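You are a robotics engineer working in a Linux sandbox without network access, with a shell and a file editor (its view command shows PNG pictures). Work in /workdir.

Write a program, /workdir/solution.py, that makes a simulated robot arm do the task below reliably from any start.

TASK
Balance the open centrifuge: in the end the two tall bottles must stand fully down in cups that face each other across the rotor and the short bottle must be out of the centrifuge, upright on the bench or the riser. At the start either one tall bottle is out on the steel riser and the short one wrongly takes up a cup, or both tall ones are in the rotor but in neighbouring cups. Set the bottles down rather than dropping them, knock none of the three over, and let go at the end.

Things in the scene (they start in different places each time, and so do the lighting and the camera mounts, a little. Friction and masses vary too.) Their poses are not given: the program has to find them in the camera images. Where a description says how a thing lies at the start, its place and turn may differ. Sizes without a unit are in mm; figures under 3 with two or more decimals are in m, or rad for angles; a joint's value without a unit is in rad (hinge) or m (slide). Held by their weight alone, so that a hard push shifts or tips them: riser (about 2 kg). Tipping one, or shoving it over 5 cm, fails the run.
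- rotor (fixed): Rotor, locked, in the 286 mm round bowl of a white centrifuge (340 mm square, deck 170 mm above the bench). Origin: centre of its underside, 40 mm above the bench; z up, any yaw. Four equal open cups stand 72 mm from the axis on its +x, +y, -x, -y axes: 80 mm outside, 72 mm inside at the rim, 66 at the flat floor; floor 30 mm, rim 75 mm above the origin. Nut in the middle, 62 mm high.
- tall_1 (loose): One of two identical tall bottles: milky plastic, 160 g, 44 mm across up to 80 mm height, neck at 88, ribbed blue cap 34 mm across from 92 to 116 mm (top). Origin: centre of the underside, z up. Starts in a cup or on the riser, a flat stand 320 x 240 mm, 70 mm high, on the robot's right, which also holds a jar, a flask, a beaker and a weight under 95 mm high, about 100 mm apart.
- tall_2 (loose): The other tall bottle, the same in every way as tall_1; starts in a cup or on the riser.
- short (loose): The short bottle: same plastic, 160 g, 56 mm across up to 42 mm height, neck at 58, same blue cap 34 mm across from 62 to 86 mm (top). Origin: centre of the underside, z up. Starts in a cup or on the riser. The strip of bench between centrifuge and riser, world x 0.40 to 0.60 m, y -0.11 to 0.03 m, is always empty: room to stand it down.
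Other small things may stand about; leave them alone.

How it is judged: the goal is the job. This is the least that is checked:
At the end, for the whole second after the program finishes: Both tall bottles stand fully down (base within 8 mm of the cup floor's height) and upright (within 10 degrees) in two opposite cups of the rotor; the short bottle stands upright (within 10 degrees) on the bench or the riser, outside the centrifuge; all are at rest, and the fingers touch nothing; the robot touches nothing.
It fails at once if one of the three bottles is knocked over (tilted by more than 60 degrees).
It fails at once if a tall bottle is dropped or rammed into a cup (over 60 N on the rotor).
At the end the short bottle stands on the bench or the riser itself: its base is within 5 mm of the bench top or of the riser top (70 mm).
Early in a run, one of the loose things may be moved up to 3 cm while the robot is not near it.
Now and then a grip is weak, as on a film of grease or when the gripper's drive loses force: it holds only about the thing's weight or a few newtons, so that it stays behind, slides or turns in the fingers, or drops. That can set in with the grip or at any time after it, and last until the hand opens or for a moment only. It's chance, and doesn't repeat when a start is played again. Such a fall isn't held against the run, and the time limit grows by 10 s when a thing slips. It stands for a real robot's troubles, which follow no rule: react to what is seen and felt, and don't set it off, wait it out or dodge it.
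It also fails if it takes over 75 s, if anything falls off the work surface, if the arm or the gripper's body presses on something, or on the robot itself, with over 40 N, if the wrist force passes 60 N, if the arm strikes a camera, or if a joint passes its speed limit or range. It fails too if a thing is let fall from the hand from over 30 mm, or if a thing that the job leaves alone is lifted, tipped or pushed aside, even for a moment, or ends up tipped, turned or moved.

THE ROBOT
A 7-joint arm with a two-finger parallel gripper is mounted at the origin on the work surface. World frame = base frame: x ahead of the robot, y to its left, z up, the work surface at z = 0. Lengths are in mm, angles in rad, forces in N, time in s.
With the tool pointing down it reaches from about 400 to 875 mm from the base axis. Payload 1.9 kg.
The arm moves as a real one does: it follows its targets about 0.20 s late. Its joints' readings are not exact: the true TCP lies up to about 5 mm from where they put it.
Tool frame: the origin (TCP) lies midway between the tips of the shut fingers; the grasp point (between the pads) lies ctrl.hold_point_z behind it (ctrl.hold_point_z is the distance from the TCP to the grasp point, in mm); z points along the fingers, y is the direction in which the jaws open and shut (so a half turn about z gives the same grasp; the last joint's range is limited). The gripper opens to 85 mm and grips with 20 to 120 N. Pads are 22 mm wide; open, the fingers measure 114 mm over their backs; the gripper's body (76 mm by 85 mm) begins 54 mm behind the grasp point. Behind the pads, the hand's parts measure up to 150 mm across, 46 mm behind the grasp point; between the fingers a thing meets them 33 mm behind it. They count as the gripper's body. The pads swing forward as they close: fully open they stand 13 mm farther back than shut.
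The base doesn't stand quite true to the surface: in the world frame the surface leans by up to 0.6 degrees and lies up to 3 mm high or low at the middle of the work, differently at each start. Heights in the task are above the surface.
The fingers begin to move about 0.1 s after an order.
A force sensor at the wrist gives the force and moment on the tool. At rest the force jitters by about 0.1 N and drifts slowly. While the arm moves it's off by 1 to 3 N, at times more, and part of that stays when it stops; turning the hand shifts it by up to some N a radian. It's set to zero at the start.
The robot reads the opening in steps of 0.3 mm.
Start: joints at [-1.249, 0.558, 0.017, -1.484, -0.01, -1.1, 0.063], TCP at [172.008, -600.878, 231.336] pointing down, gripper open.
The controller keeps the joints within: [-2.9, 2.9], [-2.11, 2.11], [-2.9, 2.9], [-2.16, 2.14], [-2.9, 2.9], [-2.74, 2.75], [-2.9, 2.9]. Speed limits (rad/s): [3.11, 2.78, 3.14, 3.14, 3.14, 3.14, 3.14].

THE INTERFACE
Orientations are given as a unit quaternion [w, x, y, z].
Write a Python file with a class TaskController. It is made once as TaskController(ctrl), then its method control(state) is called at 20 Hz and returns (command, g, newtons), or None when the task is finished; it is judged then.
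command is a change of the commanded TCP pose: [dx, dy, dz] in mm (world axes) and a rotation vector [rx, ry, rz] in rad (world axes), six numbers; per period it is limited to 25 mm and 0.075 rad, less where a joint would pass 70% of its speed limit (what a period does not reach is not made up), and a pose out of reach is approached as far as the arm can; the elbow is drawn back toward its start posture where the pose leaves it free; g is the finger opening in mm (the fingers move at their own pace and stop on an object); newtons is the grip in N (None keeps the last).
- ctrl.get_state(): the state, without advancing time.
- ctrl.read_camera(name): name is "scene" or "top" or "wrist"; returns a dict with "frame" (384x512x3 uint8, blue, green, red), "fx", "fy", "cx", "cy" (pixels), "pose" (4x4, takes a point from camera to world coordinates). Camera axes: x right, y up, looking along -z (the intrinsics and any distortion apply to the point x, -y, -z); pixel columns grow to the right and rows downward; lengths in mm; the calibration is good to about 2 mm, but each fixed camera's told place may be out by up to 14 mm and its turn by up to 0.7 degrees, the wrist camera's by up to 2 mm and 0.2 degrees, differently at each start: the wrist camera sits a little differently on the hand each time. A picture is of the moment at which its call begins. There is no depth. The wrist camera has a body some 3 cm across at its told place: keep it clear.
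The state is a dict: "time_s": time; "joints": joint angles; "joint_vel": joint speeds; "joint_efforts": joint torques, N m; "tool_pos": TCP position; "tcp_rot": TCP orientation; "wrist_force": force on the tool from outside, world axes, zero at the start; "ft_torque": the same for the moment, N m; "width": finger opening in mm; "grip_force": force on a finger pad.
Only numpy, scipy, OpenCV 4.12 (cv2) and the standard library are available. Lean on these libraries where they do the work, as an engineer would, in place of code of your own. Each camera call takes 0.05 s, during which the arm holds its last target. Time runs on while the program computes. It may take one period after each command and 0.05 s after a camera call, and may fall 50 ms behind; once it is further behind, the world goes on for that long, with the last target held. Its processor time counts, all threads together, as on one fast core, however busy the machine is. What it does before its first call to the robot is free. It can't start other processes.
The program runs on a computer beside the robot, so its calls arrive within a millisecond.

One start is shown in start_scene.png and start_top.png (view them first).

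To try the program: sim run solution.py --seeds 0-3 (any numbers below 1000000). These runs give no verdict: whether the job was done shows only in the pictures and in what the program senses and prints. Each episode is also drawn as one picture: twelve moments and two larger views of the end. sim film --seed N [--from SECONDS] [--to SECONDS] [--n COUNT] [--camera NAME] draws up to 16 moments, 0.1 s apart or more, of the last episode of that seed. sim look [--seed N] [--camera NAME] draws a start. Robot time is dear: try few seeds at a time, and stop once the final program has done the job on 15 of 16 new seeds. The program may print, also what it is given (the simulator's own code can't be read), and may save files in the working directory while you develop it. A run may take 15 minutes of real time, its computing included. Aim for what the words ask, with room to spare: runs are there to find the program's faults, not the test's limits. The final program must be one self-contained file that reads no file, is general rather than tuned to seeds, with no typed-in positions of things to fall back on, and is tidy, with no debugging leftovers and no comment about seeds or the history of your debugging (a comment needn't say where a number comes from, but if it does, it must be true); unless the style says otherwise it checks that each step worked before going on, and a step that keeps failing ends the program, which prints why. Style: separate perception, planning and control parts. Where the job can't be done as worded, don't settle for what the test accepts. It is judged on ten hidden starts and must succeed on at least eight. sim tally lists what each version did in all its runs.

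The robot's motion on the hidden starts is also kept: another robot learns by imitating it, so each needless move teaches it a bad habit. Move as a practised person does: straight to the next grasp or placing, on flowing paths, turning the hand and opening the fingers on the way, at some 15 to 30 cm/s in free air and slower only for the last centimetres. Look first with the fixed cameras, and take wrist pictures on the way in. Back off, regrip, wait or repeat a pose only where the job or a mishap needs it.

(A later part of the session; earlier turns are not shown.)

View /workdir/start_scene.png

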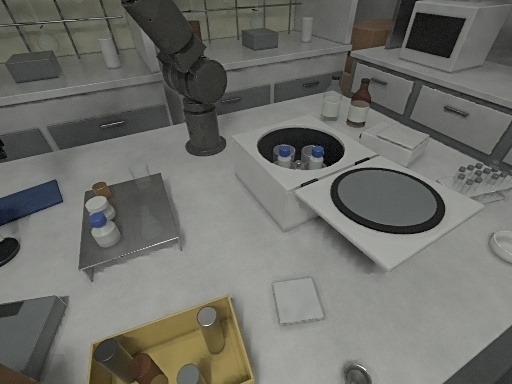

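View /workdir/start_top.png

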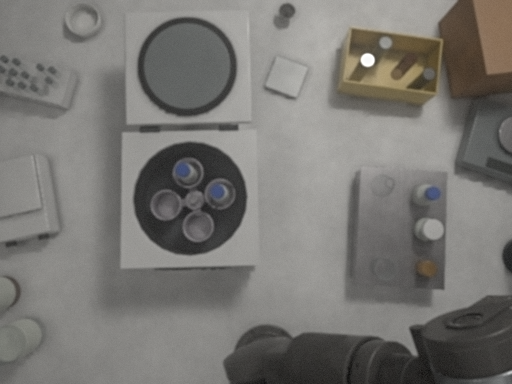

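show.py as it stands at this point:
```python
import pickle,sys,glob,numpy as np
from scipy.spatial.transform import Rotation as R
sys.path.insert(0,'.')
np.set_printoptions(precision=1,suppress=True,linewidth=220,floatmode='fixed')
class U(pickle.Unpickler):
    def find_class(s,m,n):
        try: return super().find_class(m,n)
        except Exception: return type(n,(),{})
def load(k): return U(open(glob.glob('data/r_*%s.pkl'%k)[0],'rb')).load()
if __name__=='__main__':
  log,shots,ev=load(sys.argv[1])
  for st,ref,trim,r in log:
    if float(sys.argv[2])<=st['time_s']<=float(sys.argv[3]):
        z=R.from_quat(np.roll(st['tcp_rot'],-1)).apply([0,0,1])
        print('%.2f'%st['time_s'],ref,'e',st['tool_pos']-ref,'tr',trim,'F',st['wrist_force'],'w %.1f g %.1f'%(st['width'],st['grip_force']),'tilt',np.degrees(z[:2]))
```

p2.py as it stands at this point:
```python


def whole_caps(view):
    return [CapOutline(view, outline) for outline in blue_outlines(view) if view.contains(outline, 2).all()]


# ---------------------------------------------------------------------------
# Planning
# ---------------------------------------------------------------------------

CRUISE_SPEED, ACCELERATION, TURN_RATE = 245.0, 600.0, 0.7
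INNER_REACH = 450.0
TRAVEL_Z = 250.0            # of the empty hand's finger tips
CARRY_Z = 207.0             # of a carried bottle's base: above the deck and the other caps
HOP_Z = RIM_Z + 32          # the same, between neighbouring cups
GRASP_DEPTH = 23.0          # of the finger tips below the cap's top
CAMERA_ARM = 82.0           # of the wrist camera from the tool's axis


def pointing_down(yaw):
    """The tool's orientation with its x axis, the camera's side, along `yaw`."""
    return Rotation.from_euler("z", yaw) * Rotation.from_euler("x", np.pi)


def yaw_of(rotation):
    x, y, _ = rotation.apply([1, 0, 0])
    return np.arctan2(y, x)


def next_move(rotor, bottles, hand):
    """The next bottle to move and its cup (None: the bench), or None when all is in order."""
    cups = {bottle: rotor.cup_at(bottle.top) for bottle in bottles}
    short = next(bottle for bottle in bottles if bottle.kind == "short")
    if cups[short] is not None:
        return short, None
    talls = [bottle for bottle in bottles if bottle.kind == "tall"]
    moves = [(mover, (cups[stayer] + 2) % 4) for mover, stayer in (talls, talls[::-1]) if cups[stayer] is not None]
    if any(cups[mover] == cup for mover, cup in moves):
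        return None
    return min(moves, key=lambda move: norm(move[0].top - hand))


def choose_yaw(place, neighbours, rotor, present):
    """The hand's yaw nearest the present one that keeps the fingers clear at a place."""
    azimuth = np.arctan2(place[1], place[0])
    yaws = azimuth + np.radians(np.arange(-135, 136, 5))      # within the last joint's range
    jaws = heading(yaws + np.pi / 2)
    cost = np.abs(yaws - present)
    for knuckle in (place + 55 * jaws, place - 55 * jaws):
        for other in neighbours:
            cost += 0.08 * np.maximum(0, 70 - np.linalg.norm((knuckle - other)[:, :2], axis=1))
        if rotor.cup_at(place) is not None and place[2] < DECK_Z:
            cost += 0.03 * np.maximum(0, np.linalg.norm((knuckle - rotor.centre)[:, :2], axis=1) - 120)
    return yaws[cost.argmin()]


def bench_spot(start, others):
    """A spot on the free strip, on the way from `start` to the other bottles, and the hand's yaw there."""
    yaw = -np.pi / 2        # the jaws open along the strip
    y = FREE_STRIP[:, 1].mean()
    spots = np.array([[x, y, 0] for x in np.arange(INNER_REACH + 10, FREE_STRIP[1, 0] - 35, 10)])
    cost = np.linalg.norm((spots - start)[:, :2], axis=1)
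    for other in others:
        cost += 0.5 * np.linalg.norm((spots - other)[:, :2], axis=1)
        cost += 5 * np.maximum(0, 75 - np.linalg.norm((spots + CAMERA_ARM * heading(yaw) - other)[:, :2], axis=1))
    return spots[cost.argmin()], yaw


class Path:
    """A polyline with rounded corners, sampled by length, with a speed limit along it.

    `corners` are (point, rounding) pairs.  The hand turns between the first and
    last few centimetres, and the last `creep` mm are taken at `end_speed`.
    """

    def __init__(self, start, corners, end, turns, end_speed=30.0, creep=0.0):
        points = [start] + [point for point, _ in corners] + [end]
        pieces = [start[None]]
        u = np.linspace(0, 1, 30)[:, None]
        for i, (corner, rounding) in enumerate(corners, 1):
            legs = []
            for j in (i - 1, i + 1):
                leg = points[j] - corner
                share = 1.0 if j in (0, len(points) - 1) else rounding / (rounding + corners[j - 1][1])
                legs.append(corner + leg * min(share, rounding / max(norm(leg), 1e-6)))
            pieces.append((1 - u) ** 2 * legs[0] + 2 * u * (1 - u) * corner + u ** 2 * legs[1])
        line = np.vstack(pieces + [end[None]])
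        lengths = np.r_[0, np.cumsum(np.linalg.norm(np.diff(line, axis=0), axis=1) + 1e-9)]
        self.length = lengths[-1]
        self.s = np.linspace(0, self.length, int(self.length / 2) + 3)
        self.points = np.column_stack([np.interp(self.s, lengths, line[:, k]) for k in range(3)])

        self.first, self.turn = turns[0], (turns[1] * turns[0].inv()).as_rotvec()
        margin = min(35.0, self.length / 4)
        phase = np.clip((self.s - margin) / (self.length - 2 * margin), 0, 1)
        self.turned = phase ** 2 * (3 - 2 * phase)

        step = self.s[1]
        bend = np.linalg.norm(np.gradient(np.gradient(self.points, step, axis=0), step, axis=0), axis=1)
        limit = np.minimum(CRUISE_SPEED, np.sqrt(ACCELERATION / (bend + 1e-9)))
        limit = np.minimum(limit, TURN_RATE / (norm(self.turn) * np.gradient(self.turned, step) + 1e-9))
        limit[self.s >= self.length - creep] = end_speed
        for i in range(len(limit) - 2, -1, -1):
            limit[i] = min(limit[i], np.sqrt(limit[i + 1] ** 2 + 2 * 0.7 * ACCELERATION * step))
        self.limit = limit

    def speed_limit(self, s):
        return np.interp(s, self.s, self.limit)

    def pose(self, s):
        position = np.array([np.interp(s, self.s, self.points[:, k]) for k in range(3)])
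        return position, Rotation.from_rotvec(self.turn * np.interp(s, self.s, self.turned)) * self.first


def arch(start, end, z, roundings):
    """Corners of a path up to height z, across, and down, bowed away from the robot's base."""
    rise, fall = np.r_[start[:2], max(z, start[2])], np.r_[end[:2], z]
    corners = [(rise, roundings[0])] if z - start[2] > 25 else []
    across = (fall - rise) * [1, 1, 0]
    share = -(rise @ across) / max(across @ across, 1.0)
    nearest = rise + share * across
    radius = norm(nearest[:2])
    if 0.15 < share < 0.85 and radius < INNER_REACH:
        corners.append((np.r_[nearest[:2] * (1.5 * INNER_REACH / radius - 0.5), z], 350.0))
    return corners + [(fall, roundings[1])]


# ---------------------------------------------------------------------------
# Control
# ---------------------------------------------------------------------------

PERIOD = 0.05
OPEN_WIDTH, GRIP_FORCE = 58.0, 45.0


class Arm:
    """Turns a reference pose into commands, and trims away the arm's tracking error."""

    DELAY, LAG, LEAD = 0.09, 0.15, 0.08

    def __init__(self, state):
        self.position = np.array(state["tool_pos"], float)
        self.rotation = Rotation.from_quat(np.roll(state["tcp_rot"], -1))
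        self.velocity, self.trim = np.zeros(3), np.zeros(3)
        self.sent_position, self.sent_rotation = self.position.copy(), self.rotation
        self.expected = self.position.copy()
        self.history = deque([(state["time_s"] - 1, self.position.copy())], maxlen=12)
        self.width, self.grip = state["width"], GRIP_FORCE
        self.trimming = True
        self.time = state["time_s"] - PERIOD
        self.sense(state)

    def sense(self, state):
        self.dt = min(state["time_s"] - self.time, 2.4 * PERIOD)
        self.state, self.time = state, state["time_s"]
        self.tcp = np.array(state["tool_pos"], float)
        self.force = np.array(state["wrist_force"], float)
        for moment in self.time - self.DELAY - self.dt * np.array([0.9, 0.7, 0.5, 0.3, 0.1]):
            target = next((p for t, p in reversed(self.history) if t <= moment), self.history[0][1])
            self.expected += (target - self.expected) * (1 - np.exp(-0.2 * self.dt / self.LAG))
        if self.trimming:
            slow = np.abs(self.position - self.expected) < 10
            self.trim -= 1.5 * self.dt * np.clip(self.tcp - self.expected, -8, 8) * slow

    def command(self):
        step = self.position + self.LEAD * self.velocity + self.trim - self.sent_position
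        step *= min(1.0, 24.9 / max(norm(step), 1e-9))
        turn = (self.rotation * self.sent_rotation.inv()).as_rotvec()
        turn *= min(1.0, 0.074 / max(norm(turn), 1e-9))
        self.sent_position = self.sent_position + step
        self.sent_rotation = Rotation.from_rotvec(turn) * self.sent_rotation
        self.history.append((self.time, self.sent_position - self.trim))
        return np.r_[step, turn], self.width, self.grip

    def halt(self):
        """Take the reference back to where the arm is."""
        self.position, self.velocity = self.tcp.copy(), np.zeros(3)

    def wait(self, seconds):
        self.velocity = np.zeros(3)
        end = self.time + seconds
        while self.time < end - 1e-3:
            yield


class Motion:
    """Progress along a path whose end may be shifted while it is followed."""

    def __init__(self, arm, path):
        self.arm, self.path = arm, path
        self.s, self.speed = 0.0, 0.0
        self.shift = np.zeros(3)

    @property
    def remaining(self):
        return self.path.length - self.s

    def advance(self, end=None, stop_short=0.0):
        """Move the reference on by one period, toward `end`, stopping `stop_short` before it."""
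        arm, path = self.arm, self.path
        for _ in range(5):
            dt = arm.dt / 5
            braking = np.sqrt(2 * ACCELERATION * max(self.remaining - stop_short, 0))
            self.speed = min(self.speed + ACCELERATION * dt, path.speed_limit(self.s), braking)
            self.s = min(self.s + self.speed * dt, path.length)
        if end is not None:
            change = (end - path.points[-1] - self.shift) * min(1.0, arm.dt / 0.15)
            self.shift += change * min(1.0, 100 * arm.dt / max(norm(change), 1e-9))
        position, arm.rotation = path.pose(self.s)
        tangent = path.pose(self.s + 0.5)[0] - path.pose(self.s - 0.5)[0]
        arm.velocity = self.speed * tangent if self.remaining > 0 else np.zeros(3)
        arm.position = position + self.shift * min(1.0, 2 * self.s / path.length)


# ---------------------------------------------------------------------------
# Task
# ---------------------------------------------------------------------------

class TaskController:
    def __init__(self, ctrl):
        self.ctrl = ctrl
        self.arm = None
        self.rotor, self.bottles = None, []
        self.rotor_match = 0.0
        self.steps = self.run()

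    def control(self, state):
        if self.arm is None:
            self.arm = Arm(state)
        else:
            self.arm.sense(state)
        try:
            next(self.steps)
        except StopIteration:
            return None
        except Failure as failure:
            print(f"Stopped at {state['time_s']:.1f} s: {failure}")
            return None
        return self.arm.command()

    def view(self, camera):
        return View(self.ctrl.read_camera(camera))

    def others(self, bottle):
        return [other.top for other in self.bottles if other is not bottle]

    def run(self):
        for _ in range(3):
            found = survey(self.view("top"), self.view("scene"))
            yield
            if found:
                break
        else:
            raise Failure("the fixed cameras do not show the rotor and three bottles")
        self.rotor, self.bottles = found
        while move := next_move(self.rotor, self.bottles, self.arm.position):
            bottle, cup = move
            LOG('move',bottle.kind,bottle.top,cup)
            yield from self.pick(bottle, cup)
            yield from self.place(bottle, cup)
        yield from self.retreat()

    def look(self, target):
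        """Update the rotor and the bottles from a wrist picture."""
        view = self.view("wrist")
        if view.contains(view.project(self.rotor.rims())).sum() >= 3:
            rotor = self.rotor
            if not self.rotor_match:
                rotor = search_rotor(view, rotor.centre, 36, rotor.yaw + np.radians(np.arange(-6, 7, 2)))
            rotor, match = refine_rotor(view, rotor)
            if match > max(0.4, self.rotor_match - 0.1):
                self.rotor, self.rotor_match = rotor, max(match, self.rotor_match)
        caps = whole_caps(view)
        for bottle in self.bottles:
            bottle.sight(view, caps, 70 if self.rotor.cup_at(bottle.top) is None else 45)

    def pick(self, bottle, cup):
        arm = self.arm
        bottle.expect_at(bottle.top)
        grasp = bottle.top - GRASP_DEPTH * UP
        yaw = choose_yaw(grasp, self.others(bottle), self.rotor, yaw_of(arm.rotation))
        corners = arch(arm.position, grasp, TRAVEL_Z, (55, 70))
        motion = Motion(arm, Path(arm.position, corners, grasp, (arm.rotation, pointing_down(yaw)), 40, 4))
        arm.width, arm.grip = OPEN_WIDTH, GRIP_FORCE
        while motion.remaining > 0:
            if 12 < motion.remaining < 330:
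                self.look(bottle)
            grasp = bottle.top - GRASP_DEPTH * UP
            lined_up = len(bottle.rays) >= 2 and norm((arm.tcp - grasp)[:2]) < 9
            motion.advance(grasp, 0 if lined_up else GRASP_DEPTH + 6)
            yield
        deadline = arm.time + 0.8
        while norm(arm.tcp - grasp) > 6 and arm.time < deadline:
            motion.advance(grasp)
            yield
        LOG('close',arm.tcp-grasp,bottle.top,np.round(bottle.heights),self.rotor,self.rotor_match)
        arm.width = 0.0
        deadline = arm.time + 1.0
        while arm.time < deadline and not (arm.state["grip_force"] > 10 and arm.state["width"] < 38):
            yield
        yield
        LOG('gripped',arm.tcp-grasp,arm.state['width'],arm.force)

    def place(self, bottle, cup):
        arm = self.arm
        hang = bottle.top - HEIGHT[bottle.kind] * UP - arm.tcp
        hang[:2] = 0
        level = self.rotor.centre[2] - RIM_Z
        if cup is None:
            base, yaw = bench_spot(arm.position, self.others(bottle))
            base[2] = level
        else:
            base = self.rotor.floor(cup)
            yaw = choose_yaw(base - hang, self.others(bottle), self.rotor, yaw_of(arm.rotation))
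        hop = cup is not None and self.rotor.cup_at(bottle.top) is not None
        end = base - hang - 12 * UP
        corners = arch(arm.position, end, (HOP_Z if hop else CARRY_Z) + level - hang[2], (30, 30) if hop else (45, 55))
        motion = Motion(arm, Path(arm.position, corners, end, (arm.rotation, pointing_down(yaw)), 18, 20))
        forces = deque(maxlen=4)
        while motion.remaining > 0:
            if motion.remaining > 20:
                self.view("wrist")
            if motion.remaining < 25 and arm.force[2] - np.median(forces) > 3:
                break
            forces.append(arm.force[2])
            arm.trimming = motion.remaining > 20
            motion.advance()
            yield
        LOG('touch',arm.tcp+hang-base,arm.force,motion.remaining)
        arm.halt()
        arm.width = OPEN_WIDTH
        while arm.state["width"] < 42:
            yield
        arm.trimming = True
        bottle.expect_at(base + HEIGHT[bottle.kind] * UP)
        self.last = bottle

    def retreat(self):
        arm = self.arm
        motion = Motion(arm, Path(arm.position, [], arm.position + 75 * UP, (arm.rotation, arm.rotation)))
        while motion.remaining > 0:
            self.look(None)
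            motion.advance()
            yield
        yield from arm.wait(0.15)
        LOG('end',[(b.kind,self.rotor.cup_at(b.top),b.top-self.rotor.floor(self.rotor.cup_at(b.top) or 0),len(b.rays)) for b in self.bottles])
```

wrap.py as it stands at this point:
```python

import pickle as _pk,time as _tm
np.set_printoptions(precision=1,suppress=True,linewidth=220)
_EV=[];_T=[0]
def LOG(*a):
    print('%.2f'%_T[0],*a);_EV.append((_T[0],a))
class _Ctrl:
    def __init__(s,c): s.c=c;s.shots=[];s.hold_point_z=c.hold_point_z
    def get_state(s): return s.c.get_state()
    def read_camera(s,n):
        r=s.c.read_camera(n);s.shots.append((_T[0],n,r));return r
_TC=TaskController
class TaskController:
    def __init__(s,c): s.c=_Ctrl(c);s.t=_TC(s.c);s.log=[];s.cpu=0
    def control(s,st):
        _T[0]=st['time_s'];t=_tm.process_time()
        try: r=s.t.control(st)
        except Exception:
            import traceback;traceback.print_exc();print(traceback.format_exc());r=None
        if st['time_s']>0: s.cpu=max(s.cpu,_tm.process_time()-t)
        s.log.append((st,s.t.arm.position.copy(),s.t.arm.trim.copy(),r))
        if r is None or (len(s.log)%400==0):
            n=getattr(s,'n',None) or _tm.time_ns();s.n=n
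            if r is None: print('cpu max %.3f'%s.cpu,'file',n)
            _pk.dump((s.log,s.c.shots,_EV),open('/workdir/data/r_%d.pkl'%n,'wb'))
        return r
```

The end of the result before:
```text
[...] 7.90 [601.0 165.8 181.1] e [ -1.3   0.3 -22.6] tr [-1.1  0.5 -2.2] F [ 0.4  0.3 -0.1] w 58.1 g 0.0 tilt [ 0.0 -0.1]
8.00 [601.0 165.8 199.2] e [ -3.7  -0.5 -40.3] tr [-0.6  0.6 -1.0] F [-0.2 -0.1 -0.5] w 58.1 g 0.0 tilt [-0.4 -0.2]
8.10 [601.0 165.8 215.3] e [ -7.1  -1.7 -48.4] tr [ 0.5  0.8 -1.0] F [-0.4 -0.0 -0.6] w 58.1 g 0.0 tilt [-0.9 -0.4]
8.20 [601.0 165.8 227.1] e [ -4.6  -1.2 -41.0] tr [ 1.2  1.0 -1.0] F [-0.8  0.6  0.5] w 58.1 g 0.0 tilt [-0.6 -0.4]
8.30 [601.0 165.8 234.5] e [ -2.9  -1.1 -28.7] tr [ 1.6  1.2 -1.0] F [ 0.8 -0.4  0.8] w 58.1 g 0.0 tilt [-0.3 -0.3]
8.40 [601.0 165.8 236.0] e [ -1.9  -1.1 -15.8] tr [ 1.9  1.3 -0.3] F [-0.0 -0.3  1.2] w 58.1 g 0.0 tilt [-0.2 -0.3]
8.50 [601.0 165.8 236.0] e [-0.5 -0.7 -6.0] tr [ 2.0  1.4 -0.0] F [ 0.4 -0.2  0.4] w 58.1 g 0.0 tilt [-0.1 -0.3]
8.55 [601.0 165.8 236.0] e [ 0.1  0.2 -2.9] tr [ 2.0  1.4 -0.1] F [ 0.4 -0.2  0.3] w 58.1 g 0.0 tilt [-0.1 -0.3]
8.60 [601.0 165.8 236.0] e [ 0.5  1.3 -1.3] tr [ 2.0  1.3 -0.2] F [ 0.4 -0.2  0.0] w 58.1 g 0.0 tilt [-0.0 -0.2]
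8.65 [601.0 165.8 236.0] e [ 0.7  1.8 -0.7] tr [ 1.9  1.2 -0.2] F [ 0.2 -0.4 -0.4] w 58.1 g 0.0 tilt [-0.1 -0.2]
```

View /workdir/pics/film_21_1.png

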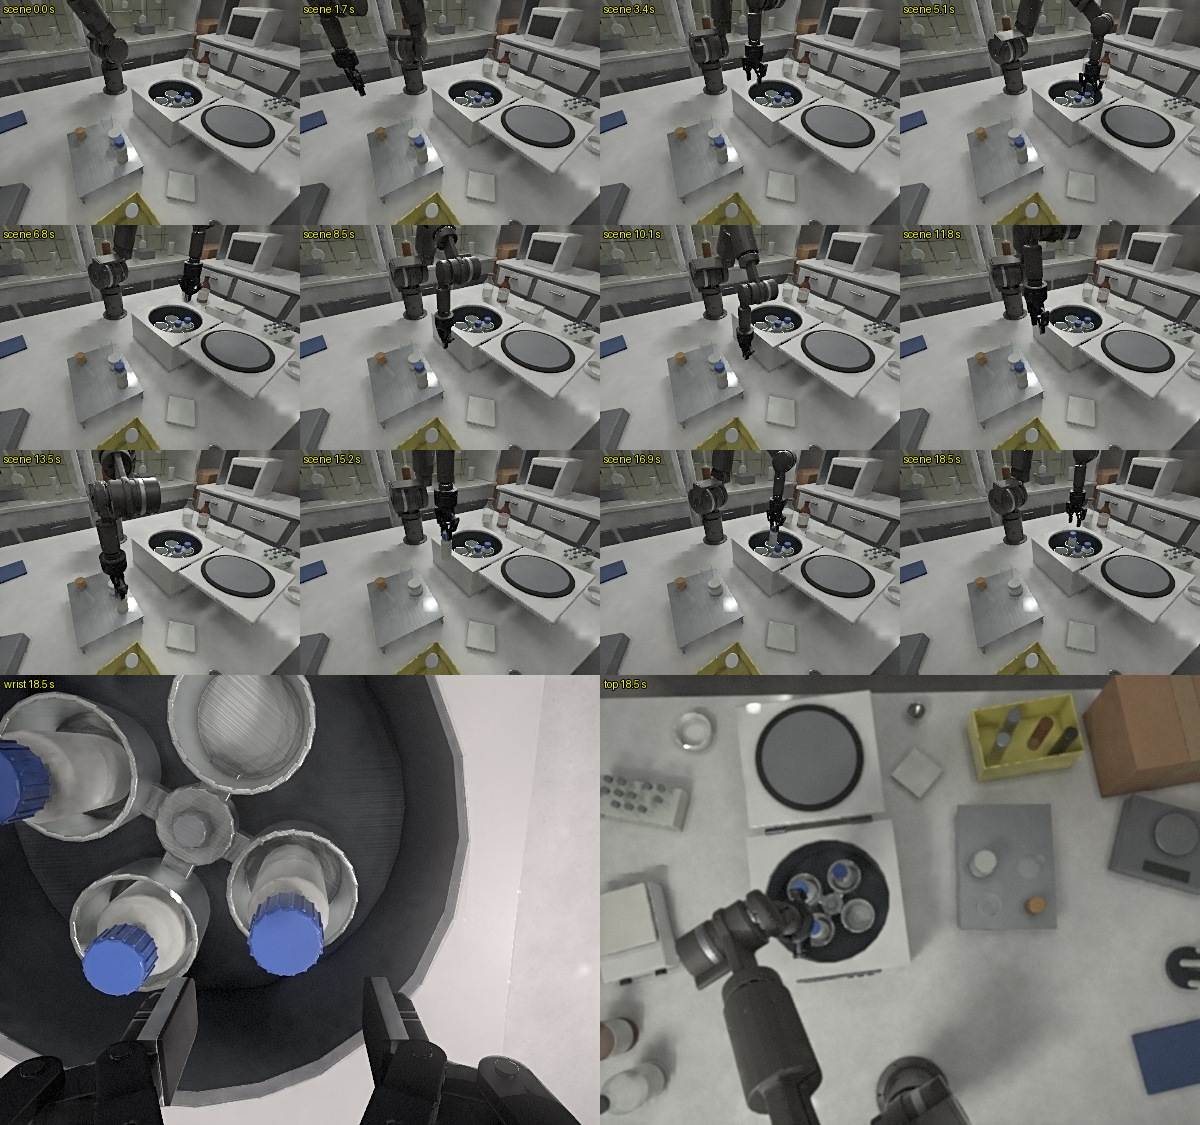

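```bash
cd /workdir; rm data/r_1799219181548639302.pkl; cat > reg.py <<'E'
from show import *
import cv2
def series(t,q,p):
    T=np.arange(0,t[-1]+.1,0.005);Q=q[np.searchsorted(t,T,'right')-1]
    return T,Q
runs=[]
for f in sorted(glob.glob('data/r_*.pkl')):
    log=U(open(f,'rb')).load()[0][:-1]
    t=np.array([l[0]['time_s'] for l in log]);p=np.array([l[0]['tool_pos'] for l in log]);q=p[0]+np.cumsum([l[3][0][:3] for l in log],0)
    tc=np.r_[t[1:]-.05,t[-1]]
    runs.append((t,tc,q,p))
from scipy.signal import lfilter
def model(t,tc,q,tau,d,n):
    T=np.arange(0,t[-1]+.1,0.005);Q=q[np.maximum(np.searchsorted(tc,T+1e-6,'right')-1,0)];a=np.exp(-.005/tau);Y=Q-Q[0]
    for _ in range(n):Y=lfilter([1-a],[1,-a],Y,axis=0)
    Y+=Q[0];V=np.gradient(Y,.005,axis=0)
    f=lambda Y,dd=0:np.c_[[np.interp(t-d-dd,T,Y[:,a]) for a in range(3)]].T
    return f(Y),f(V),(f(V,-.05)-f(V,.05))/.1
best=sorted((np.sqrt(np.mean(np.vstack([model(t,tc,q,tau,d,n)[0]-p for t,tc,q,p in runs])**2)),tau,d,n) for n in(1,2) for tau in np.arange(.02,.2,.01) for d in np.arange(0,.2,.01))
print(best[:3])
_,tau,d,n=best[0]
np.set_printoptions(precision=3)
for t,tc,q,p in runs:
    P,V,A=model(t,tc,q,tau,d,n);r=p[:,:2]/np.linalg.norm(p[:,:2],axis=1)[:,None]
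    loc=lambda X:np.c_[(X[:,:2]*r).sum(1),X[:,1]*r[:,0]-X[:,0]*r[:,1],X[:,2]]
    E=loc(p-P);X=np.c_[loc(V),loc(A)/10,np.ones(len(t))]
    c=np.linalg.lstsq(X,E,rcond=None)[0];print(c.T,E.std(0),(E-X@c).std(0))
if len(sys.argv)>1:
  np.set_printoptions(precision=1)
  for i in range(len(t)):print('%.2f'%t[i],E[i],loc(V)[i])
E
python3 reg.py 1 | awk 'NR<8 || NR>55'; python3 -c "
from show import *
import cv2
log,sh,ev=load('400146')
s=[x[2]['frame'] for x in sh if x[0]>5.2][:16:2]
cv2.imwrite('m.png',np.vstack([np.hstack(s[:4]),np.hstack(s[4:])]))"
```

View /workdir/m.png

```text
[(np.float64(1.9313691841043217), np.float64(0.07999999999999999), np.float64(0.15), 1), (np.float64(1.9355813927791763), np.float64(0.06999999999999999), np.float64(0.16), 1), (np.float64(1.9796698076649129), np.float64(0.06), np.float64(0.17), 1)]
[[-0.014 -0.001 -0.011  0.025  0.011  0.001  0.047]
 [-0.006  0.003 -0.002  0.002  0.006 -0.005 -0.527]
 [-0.003  0.005 -0.005  0.008  0.004  0.002  1.244]] [2.016 1.200 1.432] [1.241 0.929 1.062]
0.00 [0.0 0.0 0.0] [0.0 0.0 0.0]
0.15 [0.1 0.0 0.7] [0.0 0.0 0.0]
0.20 [0.1 0.0 0.8] [0.0 0.0 0.0]
2.65 [-2.0 -0.3  1.6] [ 41.0 307.0   6.1]
2.70 [-3.4 -0.4  1.6] [ 46.1 306.2   6.1]
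2.75 [-3.4 -0.5  2.0] [ 54.1 304.9   6.6]
2.80 [-3.3 -0.5  2.3] [ 59.0 304.0   6.6]
2.85 [-3.2 -0.6  2.4] [ 67.0 302.4   6.8]
2.90 [-3.2 -0.6  2.4] [ 71.6 301.3   6.0]
2.95 [-3.2 -0.6  2.3] [ 79.3 299.4   5.5]
3.00 [-3.2 -0.6  2.3] [ 83.8 298.2   4.6]
3.05 [-3.1 -0.7  2.4] [ 91.3 296.0   4.3]
3.10 [-3.2 -0.7  2.4] [ 95.4 294.7   3.6]
3.20 [-3.3 -1.2  2.4] [106.2 290.9   2.9]
3.30 [-3.5 -0.9  2.1] [ 87.8 215.5   2.1]
3.40 [-2.6  1.0  2.5] [143.3 325.6   2.4]
3.50 [-2.3  0.5  2.9] [171.0 352.5   2.5]
3.60 [-2.2  0.3  2.9] [190.0 355.6   1.4]
3.70 [-2.1  0.2  2.9] [203.4 351.7  -0.2]
3.80 [-2.1  0.1  2.9] [214.7 345.5  -0.9]
3.90 [-2.0  0.1  3.0] [225.1 338.5  -1.2]
4.00 [-2.0 -0.0  3.1] [235.3 330.8  -1.2]
4.10 [-1.8 -0.1  2.5] [237.2 313.3 -51.7]
4.20 [-4.6 -0.8  0.9] [  80.9  241.9 -131.0]
4.30 [-5.0 -1.6  0.4] [  62.8  163.9 -196.1]
4.40 [-1.8 -1.0  0.4] [  50.7  108.6 -271.5]
4.50 [2.2 0.3 2.5] [  14.5   40.2 -211.4]
4.60 [3.0 2.3 2.4] [  -4.2   14.0 -107.2]
4.70 [ 2.3  2.7 -0.6] [ -12.9    6.0 -213.2]
4.75 [1.8 1.8 1.8] [  -6.9    3.2 -114.1]
4.80 [1.1 0.8 0.8] [ -19.3   -4.1 -155.3]
4.85 [0.7 0.1 1.2] [ -21.7   -6.7 -115.9]
4.90 [ 0.3 -0.3  1.2] [-16.3  -4.9 -79.8]
4.95 [-0.0 -0.8  1.3] [-12.4  -3.0 -36.1]
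5.00 [-0.0 -1.1  1.2] [-9.1 -1.1 -6.4]
5.05 [ 0.2 -1.5  1.3] [-6.3  0.7  0.3]
5.10 [ 0.4 -1.8  1.3] [-3.9  2.2  4.8]
5.15 [ 0.4 -2.1  1.2] [-2.2  3.6  7.4]
5.20 [ 0.3 -1.7  1.0] [-1.2  4.7  8.3]
5.25 [ 0.1 -1.8  0.6] [-0.6  5.5  8.3]
5.35 [-0.4 -1.8  0.0] [0.3 6.1 7.3]
5.45 [-0.8 -1.5 -0.6] [ 0.7  4.4 43.7]
5.55 [-4.4 -1.1 -2.9] [  2.3   5.9 152.5]
5.65 [-5.2 -0.8 -2.5] [  3.3   5.0 258.9]
5.75 [-2.7 -1.2  0.8] [ 10.0   3.5 346.2]
5.85 [-1.8 -1.5  0.2] [ 16.5 -41.3 253.6]
5.95 [-1.4  0.0 -0.1] [  18.7 -114.1  152.2]
6.05 [-0.8 -0.1 -0.2] [  23.2 -186.6   75.9]
6.15 [ 0.0 -1.7 -0.1] [  36.3 -291.2   10.5]
6.25 [ 0.8 -2.2  2.8] [  55.1 -372.6    0.9]
6.35 [ 1.1 -0.2  4.0] [  64.6 -320.5   -4.8]
6.45 [ 0.7 -0.0  2.9] [  55.3 -227.3  -71.7]
6.55 [-1.1 -0.3  1.3] [  34.4 -129.5 -145.5]
6.65 [2.5 0.0 1.4] [  13.7  -59.7 -218.2]
6.75 [5.2 0.9 1.2] [  -3.1   -1.4 -314.9]
6.85 [ 4.3 -0.4  2.4] [ -12.1    4.4 -230.6]
6.95 [ 3.1 -2.2  2.0] [ -16.9    5.5 -155.0]
7.05 [ 1.4 -3.2  1.6] [-18.0   6.8 -79.9]
7.10 [ 1.1 -3.2  1.9] [ -9.7   3.7 -42.7]
7.15 [ 0.8 -2.7  1.8] [-15.3   9.0 -25.5]
7.20 [ 0.8 -2.1  1.7] [-13.3  12.6 -31.3]
7.25 [ 0.8 -1.6  1.9] [ -7.1   6.7 -27.4]
7.30 [ 0.8 -1.2  2.0] [ -3.8   3.6 -25.2]
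7.35 [ 0.6 -0.8  1.9] [ -2.0   1.9 -24.1]
7.40 [ 0.5 -0.6  1.7] [ -1.1   1.0 -23.5]
7.45 [ 0.4 -0.5  1.4] [ -0.6   0.6 -23.1]
7.50 [ 0.4 -0.4  1.9] [ -0.3   0.3 -23.0]
7.55 [ 0.5 -0.3  2.7] [ -0.2   0.2 -22.9]
7.60 [ 0.6 -0.2  3.6] [ -0.1   0.1 -22.8]
7.65 [ 0.9 -0.1  3.5] [-10.4   6.5  11.1]
7.70 [ 0.7 -0.3  2.2] [-5.6  3.5  6.0]
7.80 [ 0.2 -0.4  1.1] [-1.6  1.0  1.7]
7.90 [ 0.2 -0.3  0.8] [-0.5  0.3 39.3]
8.00 [-2.4 -0.4 -1.7] [  2.0  -1.0 150.6]
8.10 [-6.1 -0.6 -3.5] [  2.8  -1.5 257.9]
8.20 [-3.8 -0.8 -0.3] [  7.5  -1.4 335.3]
8.30 [-2.6 -1.0 -0.5] [ 15.0  -0.9 244.9]
8.40 [-2.5 -1.2 -0.6] [ 12.8  -0.3 167.6]
8.50 [-1.8 -1.2 -0.5] [ 9.2  0.4 92.6]
8.55 [-1.4 -0.5 -0.9] [ 4.9  0.2 49.5]
8.60 [-0.9  0.4 -1.0] [6.4 1.0 0.9]
```

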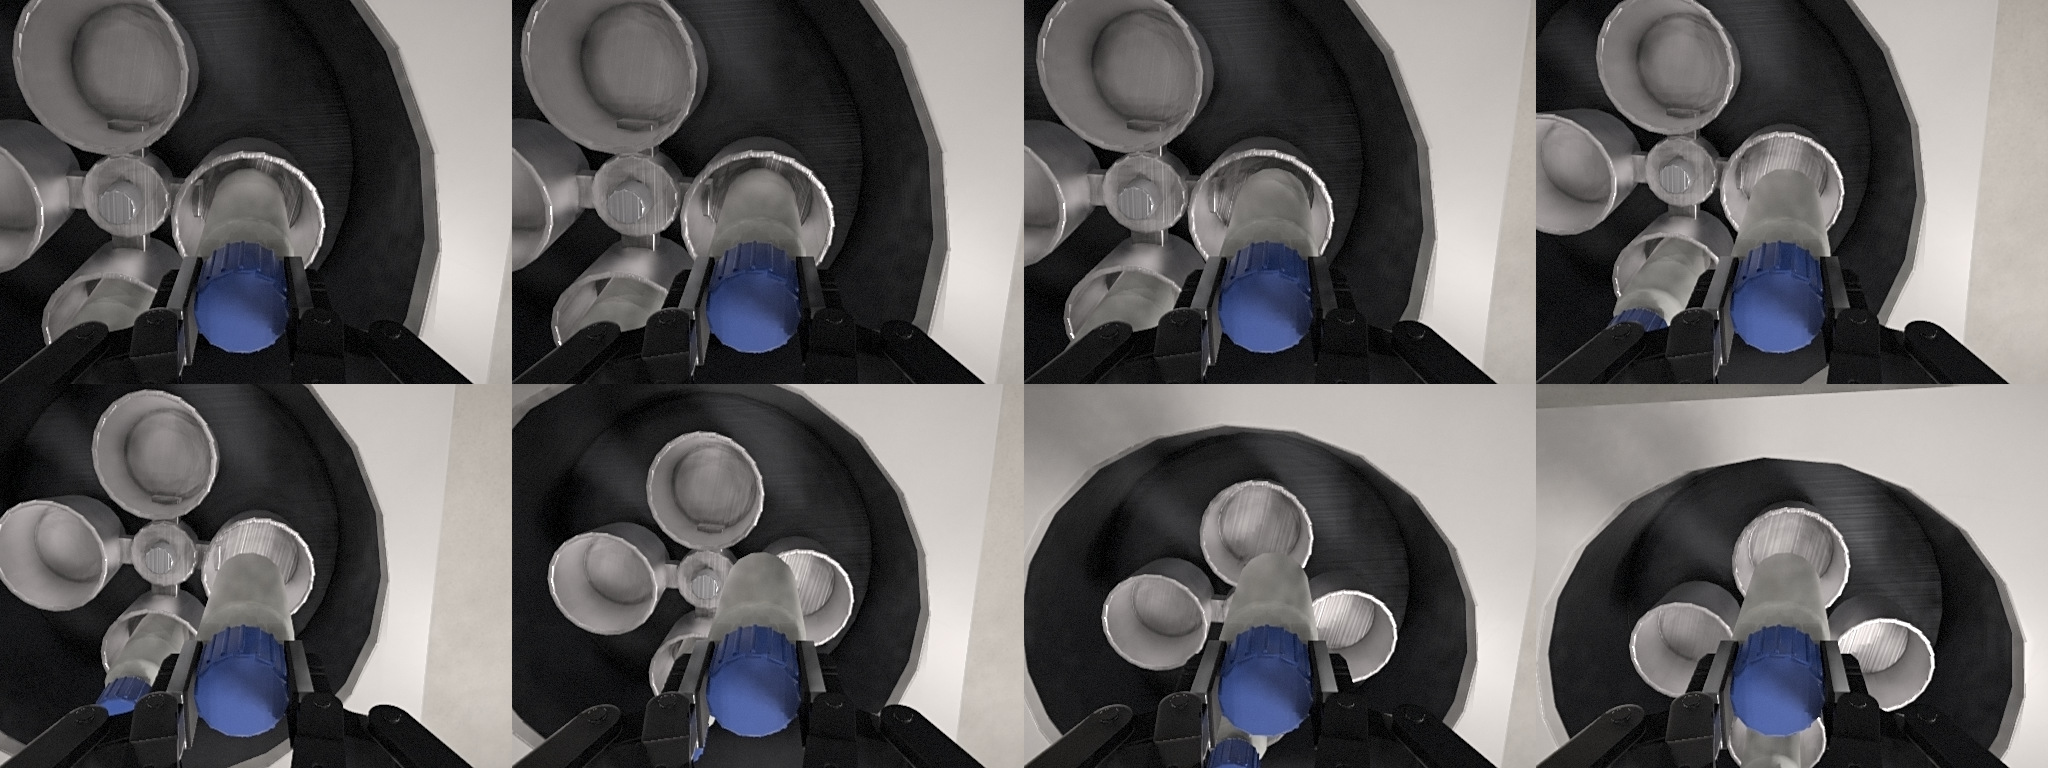

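```bash
cd /workdir; python3 - <<'E'
s=open('p2.py').read()
a=s.index('class Path:'); b=s.index('def arch(')
s=s[:a]+'''class Path:
    """A polyline with rounded corners, sampled by length, with a speed limit along it.

    `corners` are (point, rounding) pairs, and `turns` the hand's first and last
    orientation.  The last `creep` mm are taken at `end_speed`.
    """

    def __init__(self, start, corners, end, turns, end_speed=40.0, creep=0.0):
        points = [start] + [point for point, _ in corners] + [end]
        pieces = [start[None]]
        u = np.linspace(0, 1, 30)[:, None]
        for i, (corner, rounding) in enumerate(corners, 1):
            legs = []
            for j in (i - 1, i + 1):
                leg = points[j] - corner
                share = 1.0 if j in (0, len(points) - 1) else rounding / (rounding + corners[j - 1][1])
                legs.append(corner + leg * min(share, rounding / max(norm(leg), 1e-6)))
            pieces.append((1 - u) ** 2 * legs[0] + 2 * u * (1 - u) * corner + u ** 2 * legs[1])
        line = np.vstack(pieces + [end[None]])
        lengths = np.r_[0, np.cumsum(np.linalg.norm(np.diff(line, axis=0), axis=1) + 1e-6)]
        self.length = lengths[-1]
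        self.s = np.linspace(0, self.length, int(self.length / 2) + 3)
        self.points = np.column_stack([np.interp(self.s, lengths, line[:, k]) for k in range(3)])

        self.first, self.turn = turns[0], (turns[1] * turns[0].inv()).as_rotvec()
        margin = min(45.0, self.length / 4)
        phase = np.clip((self.s - margin) / (self.length - 2 * margin), 0, 1)
        self.turned = phase ** 2 * (3 - 2 * phase)

        step = self.s[1]
        tangent = np.gradient(self.points, step, axis=0)
        bend = np.linalg.norm(np.gradient(tangent, step, axis=0), axis=1)
        limit = np.min([np.full_like(self.s, CRUISE_SPEED),
                        CLIMB_SPEED / (np.abs(tangent[:, 2]) + 1e-9),
                        np.sqrt(ACCELERATION / (bend + 1e-9)),
                        TURN_RATE / (norm(self.turn) * np.gradient(self.turned, step) + 1e-9),
                        45 + 4 * self.s,
                        end_speed + 3.5 * np.maximum(self.length - creep - self.s, 0)], axis=0)
        for i in range(len(limit) - 2, -1, -1):
            limit[i] = min(limit[i], np.sqrt(limit[i + 1] ** 2 + 2 * ACCELERATION * step))
        self.limit = limit

    def speed_limit(self, s):
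        return np.interp(s, self.s, self.limit)

    def pose(self, s):
        position = np.array([np.interp(s, self.s, self.points[:, k]) for k in range(3)])
        return position, Rotation.from_rotvec(self.turn * np.interp(s, self.s, self.turned)) * self.first


'''+s[b:]
s=s.replace("CRUISE_SPEED, ACCELERATION, TURN_RATE = 245.0, 600.0, 0.7","CRUISE_SPEED, CLIMB_SPEED, ACCELERATION, TURN_RATE = 245.0, 180.0, 550.0, 0.7")
a=s.index('class Arm:')
s=s[:a]+'''class Arm:
    """Turns a reference pose into commands, and trims away the arm's error at low speed."""

    DELAY = 0.22

    def __init__(self, state):
        self.time = state["time_s"]
        self.position = np.array(state["tool_pos"], float)
        self.rotation = Rotation.from_quat(np.roll(state["tcp_rot"], -1))
        self.sent_position, self.sent_rotation = self.position.copy(), self.rotation
        self.history = deque([np.r_[self.time, self.position]], maxlen=12)
        self.trim, self.trimming = np.zeros(3), True
        self.width, self.grip = state["width"], GRIP_FORCE
        self.sense(state)

    def sense(self, state):
        dt, self.time = min(state["time_s"] - self.time, 2 * PERIOD), state["time_s"]
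        self.tcp = np.array(state["tool_pos"], float)
        self.attitude = Rotation.from_quat(np.roll(state["tcp_rot"], -1))
        self.force = np.array(state["wrist_force"], float)
        self.opening, self.pad_force = state["width"], state["grip_force"]
        times, *tracks = np.transpose(self.history)
        expected = np.array([np.interp(self.time - self.DELAY, times, track) for track in tracks])
        if self.trimming and norm(self.position - expected) < 14:
            self.trim -= 1.2 * dt * np.clip(self.tcp - expected, -6, 6)

    def command(self):
        step = self.position + self.trim - self.sent_position
        step *= min(1.0, 24.9 / max(norm(step), 1e-9))
        turn = (self.rotation * self.sent_rotation.inv()).as_rotvec()
        turn *= min(1.0, 0.074 / max(norm(turn), 1e-9))
        self.sent_position = self.sent_position + step
        self.sent_rotation = Rotation.from_rotvec(turn) * self.sent_rotation
        self.history.append(np.r_[self.time, self.sent_position - self.trim])
        return np.r_[step, turn], self.width, self.grip

    def wait(self, seconds, until=lambda: False):
        """Hold the reference for a time or until a condition holds; tells whether it does."""
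        end = self.time + seconds
        while self.time < end - 1e-3 and not until():
            yield
        return until()


class Motion:
    """Progress along a path whose end may be shifted while it is followed."""

    def __init__(self, arm, corners, end, rotation, **ending):
        self.arm = arm
        self.path = Path(arm.position, corners, end, (arm.rotation, rotation), **ending)
        self.s, self.speed, self.time = 0.0, 0.0, arm.time - PERIOD
        self.shift = np.zeros(3)

    @property
    def remaining(self):
        return self.path.length - self.s

    def advance(self, end=None, stop_short=0.0):
        """Move the reference on toward `end`, braking so as to stop `stop_short` before it."""
        arm, path = self.arm, self.path
        elapsed, self.time = min(arm.time - self.time, 2 * PERIOD), arm.time
        for dt in [elapsed / 5] * 5:
            braking = np.sqrt(2 * ACCELERATION * max(self.remaining - stop_short, 0))
            braking = max(braking, self.speed - 2 * ACCELERATION * dt)
            self.speed = min(self.speed + ACCELERATION * dt, path.speed_limit(self.s), braking)
            self.s = min(self.s + self.speed * dt, path.length)
        if end is not None:
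            change = (end - path.points[-1] - self.shift) * min(1.0, elapsed / 0.15)
            self.shift += change * min(1.0, 100 * elapsed / max(norm(change), 1e-9))
        position, arm.rotation = path.pose(self.s)
        arm.position = position + self.shift * min(1.0, 2 * self.s / path.length)

    def stop(self):
        while self.speed > 0 and self.remaining > 0:
            self.advance(stop_short=np.inf)
            yield


# ---------------------------------------------------------------------------
# Task
# ---------------------------------------------------------------------------

class Hold:
    """Where a gripped bottle's cap sits in the hand, as the wrist camera sees it."""

    def __init__(self, arm, top):
        self.arm = arm
        self.top = arm.attitude.inv().apply(top - arm.tcp) * [1, 0, 1]
        self.slide, self.bias = 0.0, None

    def watch(self, view):
        """Measure how far the cap has slid toward the finger tips; tells whether it is seen."""
        arm = self.arm
        down = arm.attitude.apply(UP)
        turn = (arm.attitude * Rotation.from_euler("x", np.pi)).as_matrix()
        top = arm.tcp + arm.attitude.apply(self.top)
        centre = view.project(top + (self.slide + CAP_HEIGHT / 2) * down)
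        cap = min(whole_caps(view), key=lambda cap: norm(middle(cap.outline) - centre), default=None)
        if cap is None or norm(middle(cap.outline) - centre) > 45:
            return False
        slides = self.slide + np.arange(-8, 30, 0.5)
        if self.bias is None:
            self.bias = cap.misfit(top, turn)
        errors = [np.abs(cap.misfit(top + slide * down, turn) - self.bias).mean() for slide in slides]
        self.slide, self.error = slides[np.argmin(errors)], min(errors)
        return True


class TaskController:
    def __init__(self, ctrl):
        self.ctrl = ctrl
        self.arm = None
        self.rotor, self.bottles = None, []
        self.rotor_match = 0.0
        self.steps = self.run()

    def control(self, state):
        self.arm = self.arm or Arm(state)
        self.arm.sense(state)
        try:
            next(self.steps)
        except StopIteration:
            return None
        except Failure as failure:
            print(f"Stopped at {state['time_s']:.1f} s: {failure}")
            return None
        return self.arm.command()

    def view(self, camera):
        return View(self.ctrl.read_camera(camera))

    def others(self, bottle):
        return [other.top for other in self.bottles if other is not bottle]

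    def run(self):
        for _ in range(3):
            found = survey(self.view("top"), self.view("scene"))
            if found:
                break
            yield
        else:
            raise Failure("the fixed cameras do not show the rotor and three bottles")
        self.rotor, self.bottles = found
        while move := next_move(self.rotor, self.bottles, self.arm.position):
            bottle, cup = move
            LOG('move',bottle.kind,bottle.top,cup)
            yield from self.pick(bottle, cup)
            yield from self.place(bottle, cup)
        yield from self.retreat()

    def look(self, target):
        """Update the rotor and the bottles from a wrist picture."""
        view = self.view("wrist")
        if view.contains(view.project(self.rotor.rims())).sum() >= 3:
            rotor = self.rotor
            if not self.rotor_match:
                rotor = search_rotor(view, rotor.centre, 36, rotor.yaw + np.radians(np.arange(-6, 7, 2)))
            rotor, match = refine_rotor(view, rotor)
            if match > max(0.4, self.rotor_match - 0.1):
                self.rotor, self.rotor_match = rotor, max(match, self.rotor_match)
        caps = whole_caps(view)
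        for bottle in self.bottles:
            bottle.sight(view, caps, 70 if self.rotor.cup_at(bottle.top) is None else 45)

    def pick(self, bottle, cup):
        arm = self.arm
        bottle.expect_at(bottle.top)
        grasp = bottle.top - GRASP_DEPTH * UP
        yaw = choose_yaw(grasp, self.others(bottle), self.rotor, yaw_of(arm.rotation))
        near = norm((grasp - arm.position)[:2]) < 12
        corners = [] if near else arch(arm.position, grasp, TRAVEL_Z, (55, 70))
        motion = Motion(arm, corners, grasp, pointing_down(yaw), end_speed=35)
        arm.width, arm.grip = OPEN_WIDTH, GRIP_FORCE
        t0=arm.time
        while motion.remaining > 0:
            if arm.time-t0>10: raise Failure('x')
            if (12 < motion.remaining or len(bottle.rays)<2) and motion.remaining < 330:
                self.look(bottle)
            grasp = bottle.top - GRASP_DEPTH * UP
            lined_up = len(bottle.rays) >= 2 and norm((arm.tcp - grasp)[:2]) < 9
            motion.advance(grasp, 0 if lined_up else GRASP_DEPTH + 6)
            yield
        deadline = arm.time + 0.8
        while norm(arm.tcp - grasp) > 5 and arm.time < deadline:
            motion.advance(grasp)
            yield
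        LOG('close',arm.tcp-grasp,bottle.top,np.round(bottle.heights[-3:]),self.rotor.centre,round(self.rotor_match,2))
        arm.width = 0.0
        yield from arm.wait(1.0, lambda: arm.opening < 35)
        LOG('gripped',arm.tcp-grasp,round(arm.opening,1),arm.force,round(arm.pad_force,1))

    def place(self, bottle, cup):
        arm = self.arm
        hold = Hold(arm, bottle.top)
        hold.watch(self.view("wrist"))
        level = self.rotor.centre[2] - RIM_Z
        if cup is None:
            base, yaw = bench_spot(arm.position, self.others(bottle))
            base[2] = level
        else:
            base = self.rotor.floor(cup)
            yaw = choose_yaw(base + 90 * UP, self.others(bottle), self.rotor, yaw_of(arm.rotation))
        hang = pointing_down(yaw).apply(hold.top) - HEIGHT[bottle.kind] * UP
        hop = cup is not None and self.rotor.cup_at(bottle.top) is not None
        end = base - hang - 12 * UP
        corners = arch(arm.position, end, (HOP_Z if hop else CARRY_Z) + level - hang[2], (30, 30) if hop else (45, 55))
        creep = 12 + (4 if cup is None else 1)
        motion = Motion(arm, corners, end, pointing_down(yaw), end_speed=10, creep=creep)
        forces = deque(maxlen=4)
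        while motion.remaining > 0:
            if motion.remaining > creep + 8:
                seen = hold.watch(self.view("wrist"))
                if abs(hold.slide)>1.5 or not seen or arm.pad_force<35: LOG('slide',seen,hold.slide,round(hold.error,1),arm.tcp,round(arm.opening,1),round(arm.pad_force,1),arm.force)
                if arm.opening<25 or not seen:
                    yield from motion.stop()
                    arm.width=OPEN_WIDTH
                    for _ in range(8):
                        self.view('wrist'); yield
                    self.view('top');self.view('scene')
                    if norm((arm.tcp-bottle.top)[:2])<12: return
                    raise Failure('dropped')
            if motion.remaining < creep + 15 and arm.force[2] - np.median(forces) > 2.5:
                break
            forces.append(arm.force[2])
            arm.trimming = motion.remaining > creep
            motion.advance(end + hold.slide * UP)
            yield
        LOG('touch',arm.tcp+hang-base,arm.force,motion.remaining)
        arm.position = arm.tcp + 0.5 * UP
        arm.width = OPEN_WIDTH
        yield from arm.wait(1.0, lambda: arm.opening > 42)
        arm.trimming = True
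        bottle.expect_at(base + HEIGHT[bottle.kind] * UP)

    def retreat(self):
        arm = self.arm
        motion = Motion(arm, [], arm.position + 75 * UP, arm.rotation)
        while motion.remaining > 0:
            self.look(None)
            motion.advance()
            yield
        yield from arm.wait(0.15)
        LOG('end',[(b.kind,self.rotor.cup_at(b.top),b.top-self.rotor.floor(self.rotor.cup_at(b.top) or 0),len(b.rays)) for b in self.bottles])
'''
open('p2.py','w').write(s)
w=open('wrap.py').read()
w=w.replace("if r is None or (len(s.log)%400==0):","if r is None:").replace("_pk.dump((s.log,s.c.shots,_EV)","_pk.dump((s.log,[(a,b,dict(c,frame=cv2.imencode('.jpg',c['frame'],[1,97,cv2.IMWRITE_JPEG_SAMPLING_FACTOR,0x111111])[1])) for a,b,c in s.c.shots],_EV)")
open('wrap.py','w').write(w)
E
rm data/r_*; cat p1.py p2.py wrap.py > dev.py; sim run dev.py --seeds 1-6
```

```text
seed 1: ran (10.1 s)
  peaks (forces smoothed over 0.04 s; joint_speed as a share of its limit): {'wrist_N': 15.4, 'joint_speed': 0.18}
  printed:
    0.00 move short [499.  271.6 156. ] None
    5.20 close [ 0.2 -0.7  3.2] [509.5 252.9 154.1] [153. 154. 155.] [478.8 187.7 112.5] 0.88
    5.50 gripped [ 0.1 -2.1 -1.3] 32.8 [ 1.   0.3 13.7] 43.4
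    7.75 slide False -1.0 2.6 [547.2  27.  269.4] 32.5 45.3 [-0.6 -1.8 -0.6]
    Stopped at 8.7 s: dropped
    cpu max 0.021 file 1799219345564005085
seed 2: ran (7.9 s)
  peaks (forces smoothed over 0.04 s; joint_speed as a share of its limit): {'wrist_N': 15.1, 'joint_speed': 0.18}
  printed:
    0.00 move tall [523.1 125.9 186. ] 0
    4.55 close [-0.1  0.3  4. ] [508.1 120.1 187.2] [183. 183. 183.] [492.8 193.7 113.2] 0.75
    4.85 gripped [ 0.2 -1.9 -2.6] 32.8 [ 0.9 -1.  16.7] 44.7
    5.10 slide True -0.5 0.4 [507.1 118.4 161.3] 33.4 16.8 [ 1.5 -0.6  1.1]
    5.20 slide True 0.0 0.4 [505.6 118.8 161.1] 33.7 10.0 [ 1.   0.  -0.4]
    5.30 slide True 1.5 0.4 [503.7 118.8 163.4] 33.7 9.0 [-0.4  0.1 -1.8]
    5.40 slide True 10.5 0.9 [505.2 119.5 172.4] 33.7 6.2 [-0.8  0.8 -0.8]
    5.50 slide True 25.0 0.7 [506.8 120.1 186.8] 30.7 0.0 [-1.2 -0.5 -0.4]
    5.60 slide True 43.0 10.9 [508.2 120.9 203.6] 14.6 0.0 [-0.4  0.9  0.7]
    Stopped at 6.5 s: dropped
    cpu max 0.024 file 1799219356406075460
seed 3: ran (10.3 s)
  peaks (forces smoothed over 0.04 s; joint_speed as a share of its limit): {'wrist_N': 32.14, 'joint_speed': 0.15}
  printed:
    0.00 move tall [529.1 256.9 186. ] 1
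    5.15 close [ 0.7 -0.1  2.4] [526.4 260.3 184.7] [183. 183. 183.] [564.  322.1 112.5] 0.7
    5.45 gripped [-0.2 -1.4 -3.4] 32.8 [ 0.7 -0.1 11.3] 44.8
    7.75 touch [ 1.  -0.2  1.4] [-4.4  0.8 22.6] 12.132481446552305
    9.00 end [('tall', 3, array([  4.7,  -1.4, 118.1]), 0), ('tall', 1, array([ -0.1,   2.1, 114.7]), 9), ('short', None, array([ -20. , -583. ,   88.1]), 0)]
    cpu max 0.022 file 1799219343661074024
seed 4: ran (10.15 s)
  peaks (forces smoothed over 0.04 s; joint_speed as a share of its limit): {'wrist_N': 19.07, 'joint_speed': 0.18}
  printed:
    0.00 move short [612.8 347.5 156. ] None
    5.60 close [ 0.8 -1.2  4.1] [618.9 344.9 154.6] [144. 145. 147.] [557.8 388.  112.5] 0.69
    5.90 gripped [-0.3 -1.2 -1.2] 32.8 [ 1.5  0.3 10.4] 44.3
    7.65 slide True -8.5 8.5 [603.4 238.6 268.6] 32.8 45.1 [ 0.2  1.5 -1.4]
    7.75 slide False -8.5 8.5 [599.7 214.5 268.5] 32.8 45.1 [ 0.6 -0.6 -2.1]
    Stopped at 8.8 s: dropped
    cpu max 0.024 file 1799219343858827596
seed 5: ran (20.84 s, 0.09 s of it while the program computed)
  peaks (forces smoothed over 0.04 s; joint_speed as a share of its limit): {'wrist_N': 33.8, 'joint_speed': 0.18}
  printed:
    0.00 move short [506.  285.7 156. ] None
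    5.25 close [ 0.2 -0.7  3.7] [504.2 282.2 154.4] [152. 150. 149.] [487.2 352.2 113.9] 0.7
    5.55 gripped [ 0.2 -2.2 -1.1] 32.8 [ 1.4 -0.3 13.8] 43.9
    6.10 slide True 3.0 0.5 [499.5 278.8 137.6] 33.4 19.3 [ 0.7  0.3 -2.3]
    6.20 slide True 6.5 0.6 [501.  280.2 152.4] 32.5 47.1 [-0.4 -0.7 -2.3]
    6.30 slide True 6.5 0.6 [502.5 281.  170.1] 32.5 47.1 [-1.1  0.1 -2.4]
    6.40 slide True 6.5 0.8 [502.8 281.2 188.1] 32.5 47.1 [-0.1 -0.2 -2.5]
    6.50 slide True 6.5 0.8 [502.9 281.3 206.6] 32.5 47.1 [ 1.2 -0.9 -2.5]
    6.60 slide True 6.5 0.8 [502.5 281.2 224.6] 32.5 47.1 [ 0.2  0.5 -2.3]
    6.70 slide True 6.5 0.8 [501.2 280.5 240.8] 32.5 47.1 [-0.3  1.1 -0.4]
    6.80 slide True 6.5 0.8 [500.8 274.3 253.8] 32.5 47.1 [-0.4 -0.2 -2. ]
    6.90 slide True 6.5 0.7 [502.3 262.5 263.5] 32.5 47.2 [ 0.1  0.1 -3.2]
    7.00 slide True 6.5 0.7 [506.2 247.5 271.4] 32.5 47.2 [ 1.9  0.6 -1.4]
    7.10 slide True 6.5 0.7 [504.  225.  272.9] 32.5 47.2 [-0.8 -0.6 -2.2]
    7.20 slide True 6.0 0.7 [501.4 200.  273. ] 32.5 47.2 [-1.2  0.4 -2.1]
    7.30 slide True 6.5 0.6 [500.5 175.9 273.9] 32.5 47.2 [-0.1 -0.8 -1.7]
    7.40 slide True 6.5 0.6 [499.5 151.6 274.4] 32.5 47.2 [ 0.6 -2.8 -1.6]
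    7.50 slide True 6.5 0.7 [498.3 127.1 274.9] 32.5 47.2 [ 1.9 -0.8 -2. ]
    7.60 slide True 6.5 0.5 [497.2 102.7 275.4] 32.5 47.2 [ 0.1 -0.9 -2.5]
    7.70 slide True 6.5 0.5 [496.1  78.2 275.8] 32.5 47.2 [ 0.5 -1.4 -2.3]
    7.80 slide True 6.5 0.5 [494.9  53.8 276. ] 32.5 47.2 [ 0.7 -0.5 -1.4]
    7.90 slide True 6.5 0.5 [493.8  29.7 275.9] 32.5 47.2 [ 1.7 -0.2 -2.2]
    8.00 slide True 6.5 0.5 [492.9   7.3 275. ] 32.5 47.2 [ 1.2 -0.4 -3. ]
    8.10 slide True 6.5 0.6 [492.3 -10.8 272.5] 32.5 47.2 [ 0.3 -0.8 -1.8]
    8.20 slide True 6.5 0.7 [491.8 -24.  264.6] 32.5 47.2 [ 0.  -0.5 -2.4]
    8.30 slide True 6.5 0.7 [491.1 -33.  251.1] 32.5 47.2 [ 0.7  0.2 -1.8]
    8.40 slide True 6.5 0.6 [490.8 -38.4 235.2] 32.5 47.2 [ 0.5 -0.2 -3.5]
    8.50 slide True 6.5 0.7 [490.7 -40.7 218.2] 32.5 47.2 [ 0.1  0.  -2.2]
    8.60 slide True 6.5 0.8 [490.7 -41.4 200.5] 32.5 47.2 [ 0.6  1.3 -1.7]
    8.70 slide True 6.5 0.8 [490.8 -41.6 182.6] 32.5 47.2 [ 2.  -0.9 -2.9]
    8.80 slide True 6.5 0.7 [490.7 -42.1 164.7] 32.5 47.2 [ 1.3  1.  -2.3]
    8.90 slide True 6.5 0.7 [490.6 -42.9 146.9] 32.5 47.2 [ 1.   0.2 -2.1]
    9.00 slide True 6.5 0.7 [490.2 -44.2 129.3] 32.5 47.2 [-0.1 -0.5 -2.2]
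    9.10 slide True 6.5 0.7 [489.5 -45.7 113.4] 32.5 47.2 [-1.1 -0.3 -2.4]
    9.20 slide True 6.5 0.7 [489.  -46.4 100.7] 32.5 47.2 [ 0.1 -0.9 -2.5]
    10.20 touch [0.4 1.4 3.4] [-1.  -3.5 19.2] 9.7304145460281
    10.40 move tall [ 434.5 -180.3  186. ] 0
    13.25 close [-2.7 -0.8 -0. ] [ 434.6 -184.5  182. ] [177. 178. 178.] [487.2 352.2 113.9] 0.7
    13.55 gripped [-1.4  0.6 -5.6] 32.8 [-0.4  0.1 10. ] 44.2
    18.20 touch [ 1.2 -1.4  1.4] [-1.6 -1.1 29.2] 12.70999115529105
    19.45 end [('short', None, array([ -66.2, -406.7,   11.8]), 21), ('tall', 2, array([  2.7,   0.9, 117.1]), 0), ('tall', 0, array([  2.2,  -0.3, 115.8]), 9)]
    cpu max 0.021 file 1799219382121558733
seed 6: ran (20.54 s, 0.09 s of it while the program computed)
  peaks (forces smoothed over 0.04 s; joint_speed as a share of its limit): {'wrist_N': 34.01, 'joint_speed': 0.16}
  printed:
    0.00 move short [505.2 329.  156. ] None
    5.40 close [ 0.8 -0.4  3.2] [509.1 328.2 156.9] [150. 150. 150.] [459.5 271.2 117.5] 0.88
    5.70 gripped [ 0.1 -2.  -0.9] 32.8 [ 1.   1.2 16.7] 44.3
    10.45 touch [ 0.3  1.6 -1.2] [-0.2  3.1 10.6] 10.63954320387245
    10.65 move tall [ 543.  -213.3  186. ] 3
    13.50 close [0.1 0.3 2.1] [ 541.  -210.3  188.4] [183. 184. 184.] [459.5 271.2 117.5] 0.88
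    13.80 gripped [-0.5  1.1 -5.5] 32.8 [-1.1  0.3 12.7] 44.5
    17.90 touch [ 0.1 -3.1  0.7] [ 0.9 -2.8 20.9] 12.625188989477806
    19.15 end [('short', None, array([  -8.6, -360.6,   14. ]), 18), ('tall', 1, array([ -0.7,   4.4, 113.4]), 1), ('tall', 3, array([  0.6,  -3.2, 115.5]), 9)]
    cpu max 0.021 file 1799219379733559485
seed 1 drawn, picture: /workdir/pics/film_27_1.png
seed 2 drawn, picture: /workdir/pics/film_27_2.png
seed 3 drawn, picture: /workdir/pics/film_27_3.png
seed 4 drawn, picture: /workdir/pics/film_27_4.png
seed 5 drawn, picture: /workdir/pics/film_27_5.png
seed 6 drawn, picture: /workdir/pics/film_27_6.png
6 run
```

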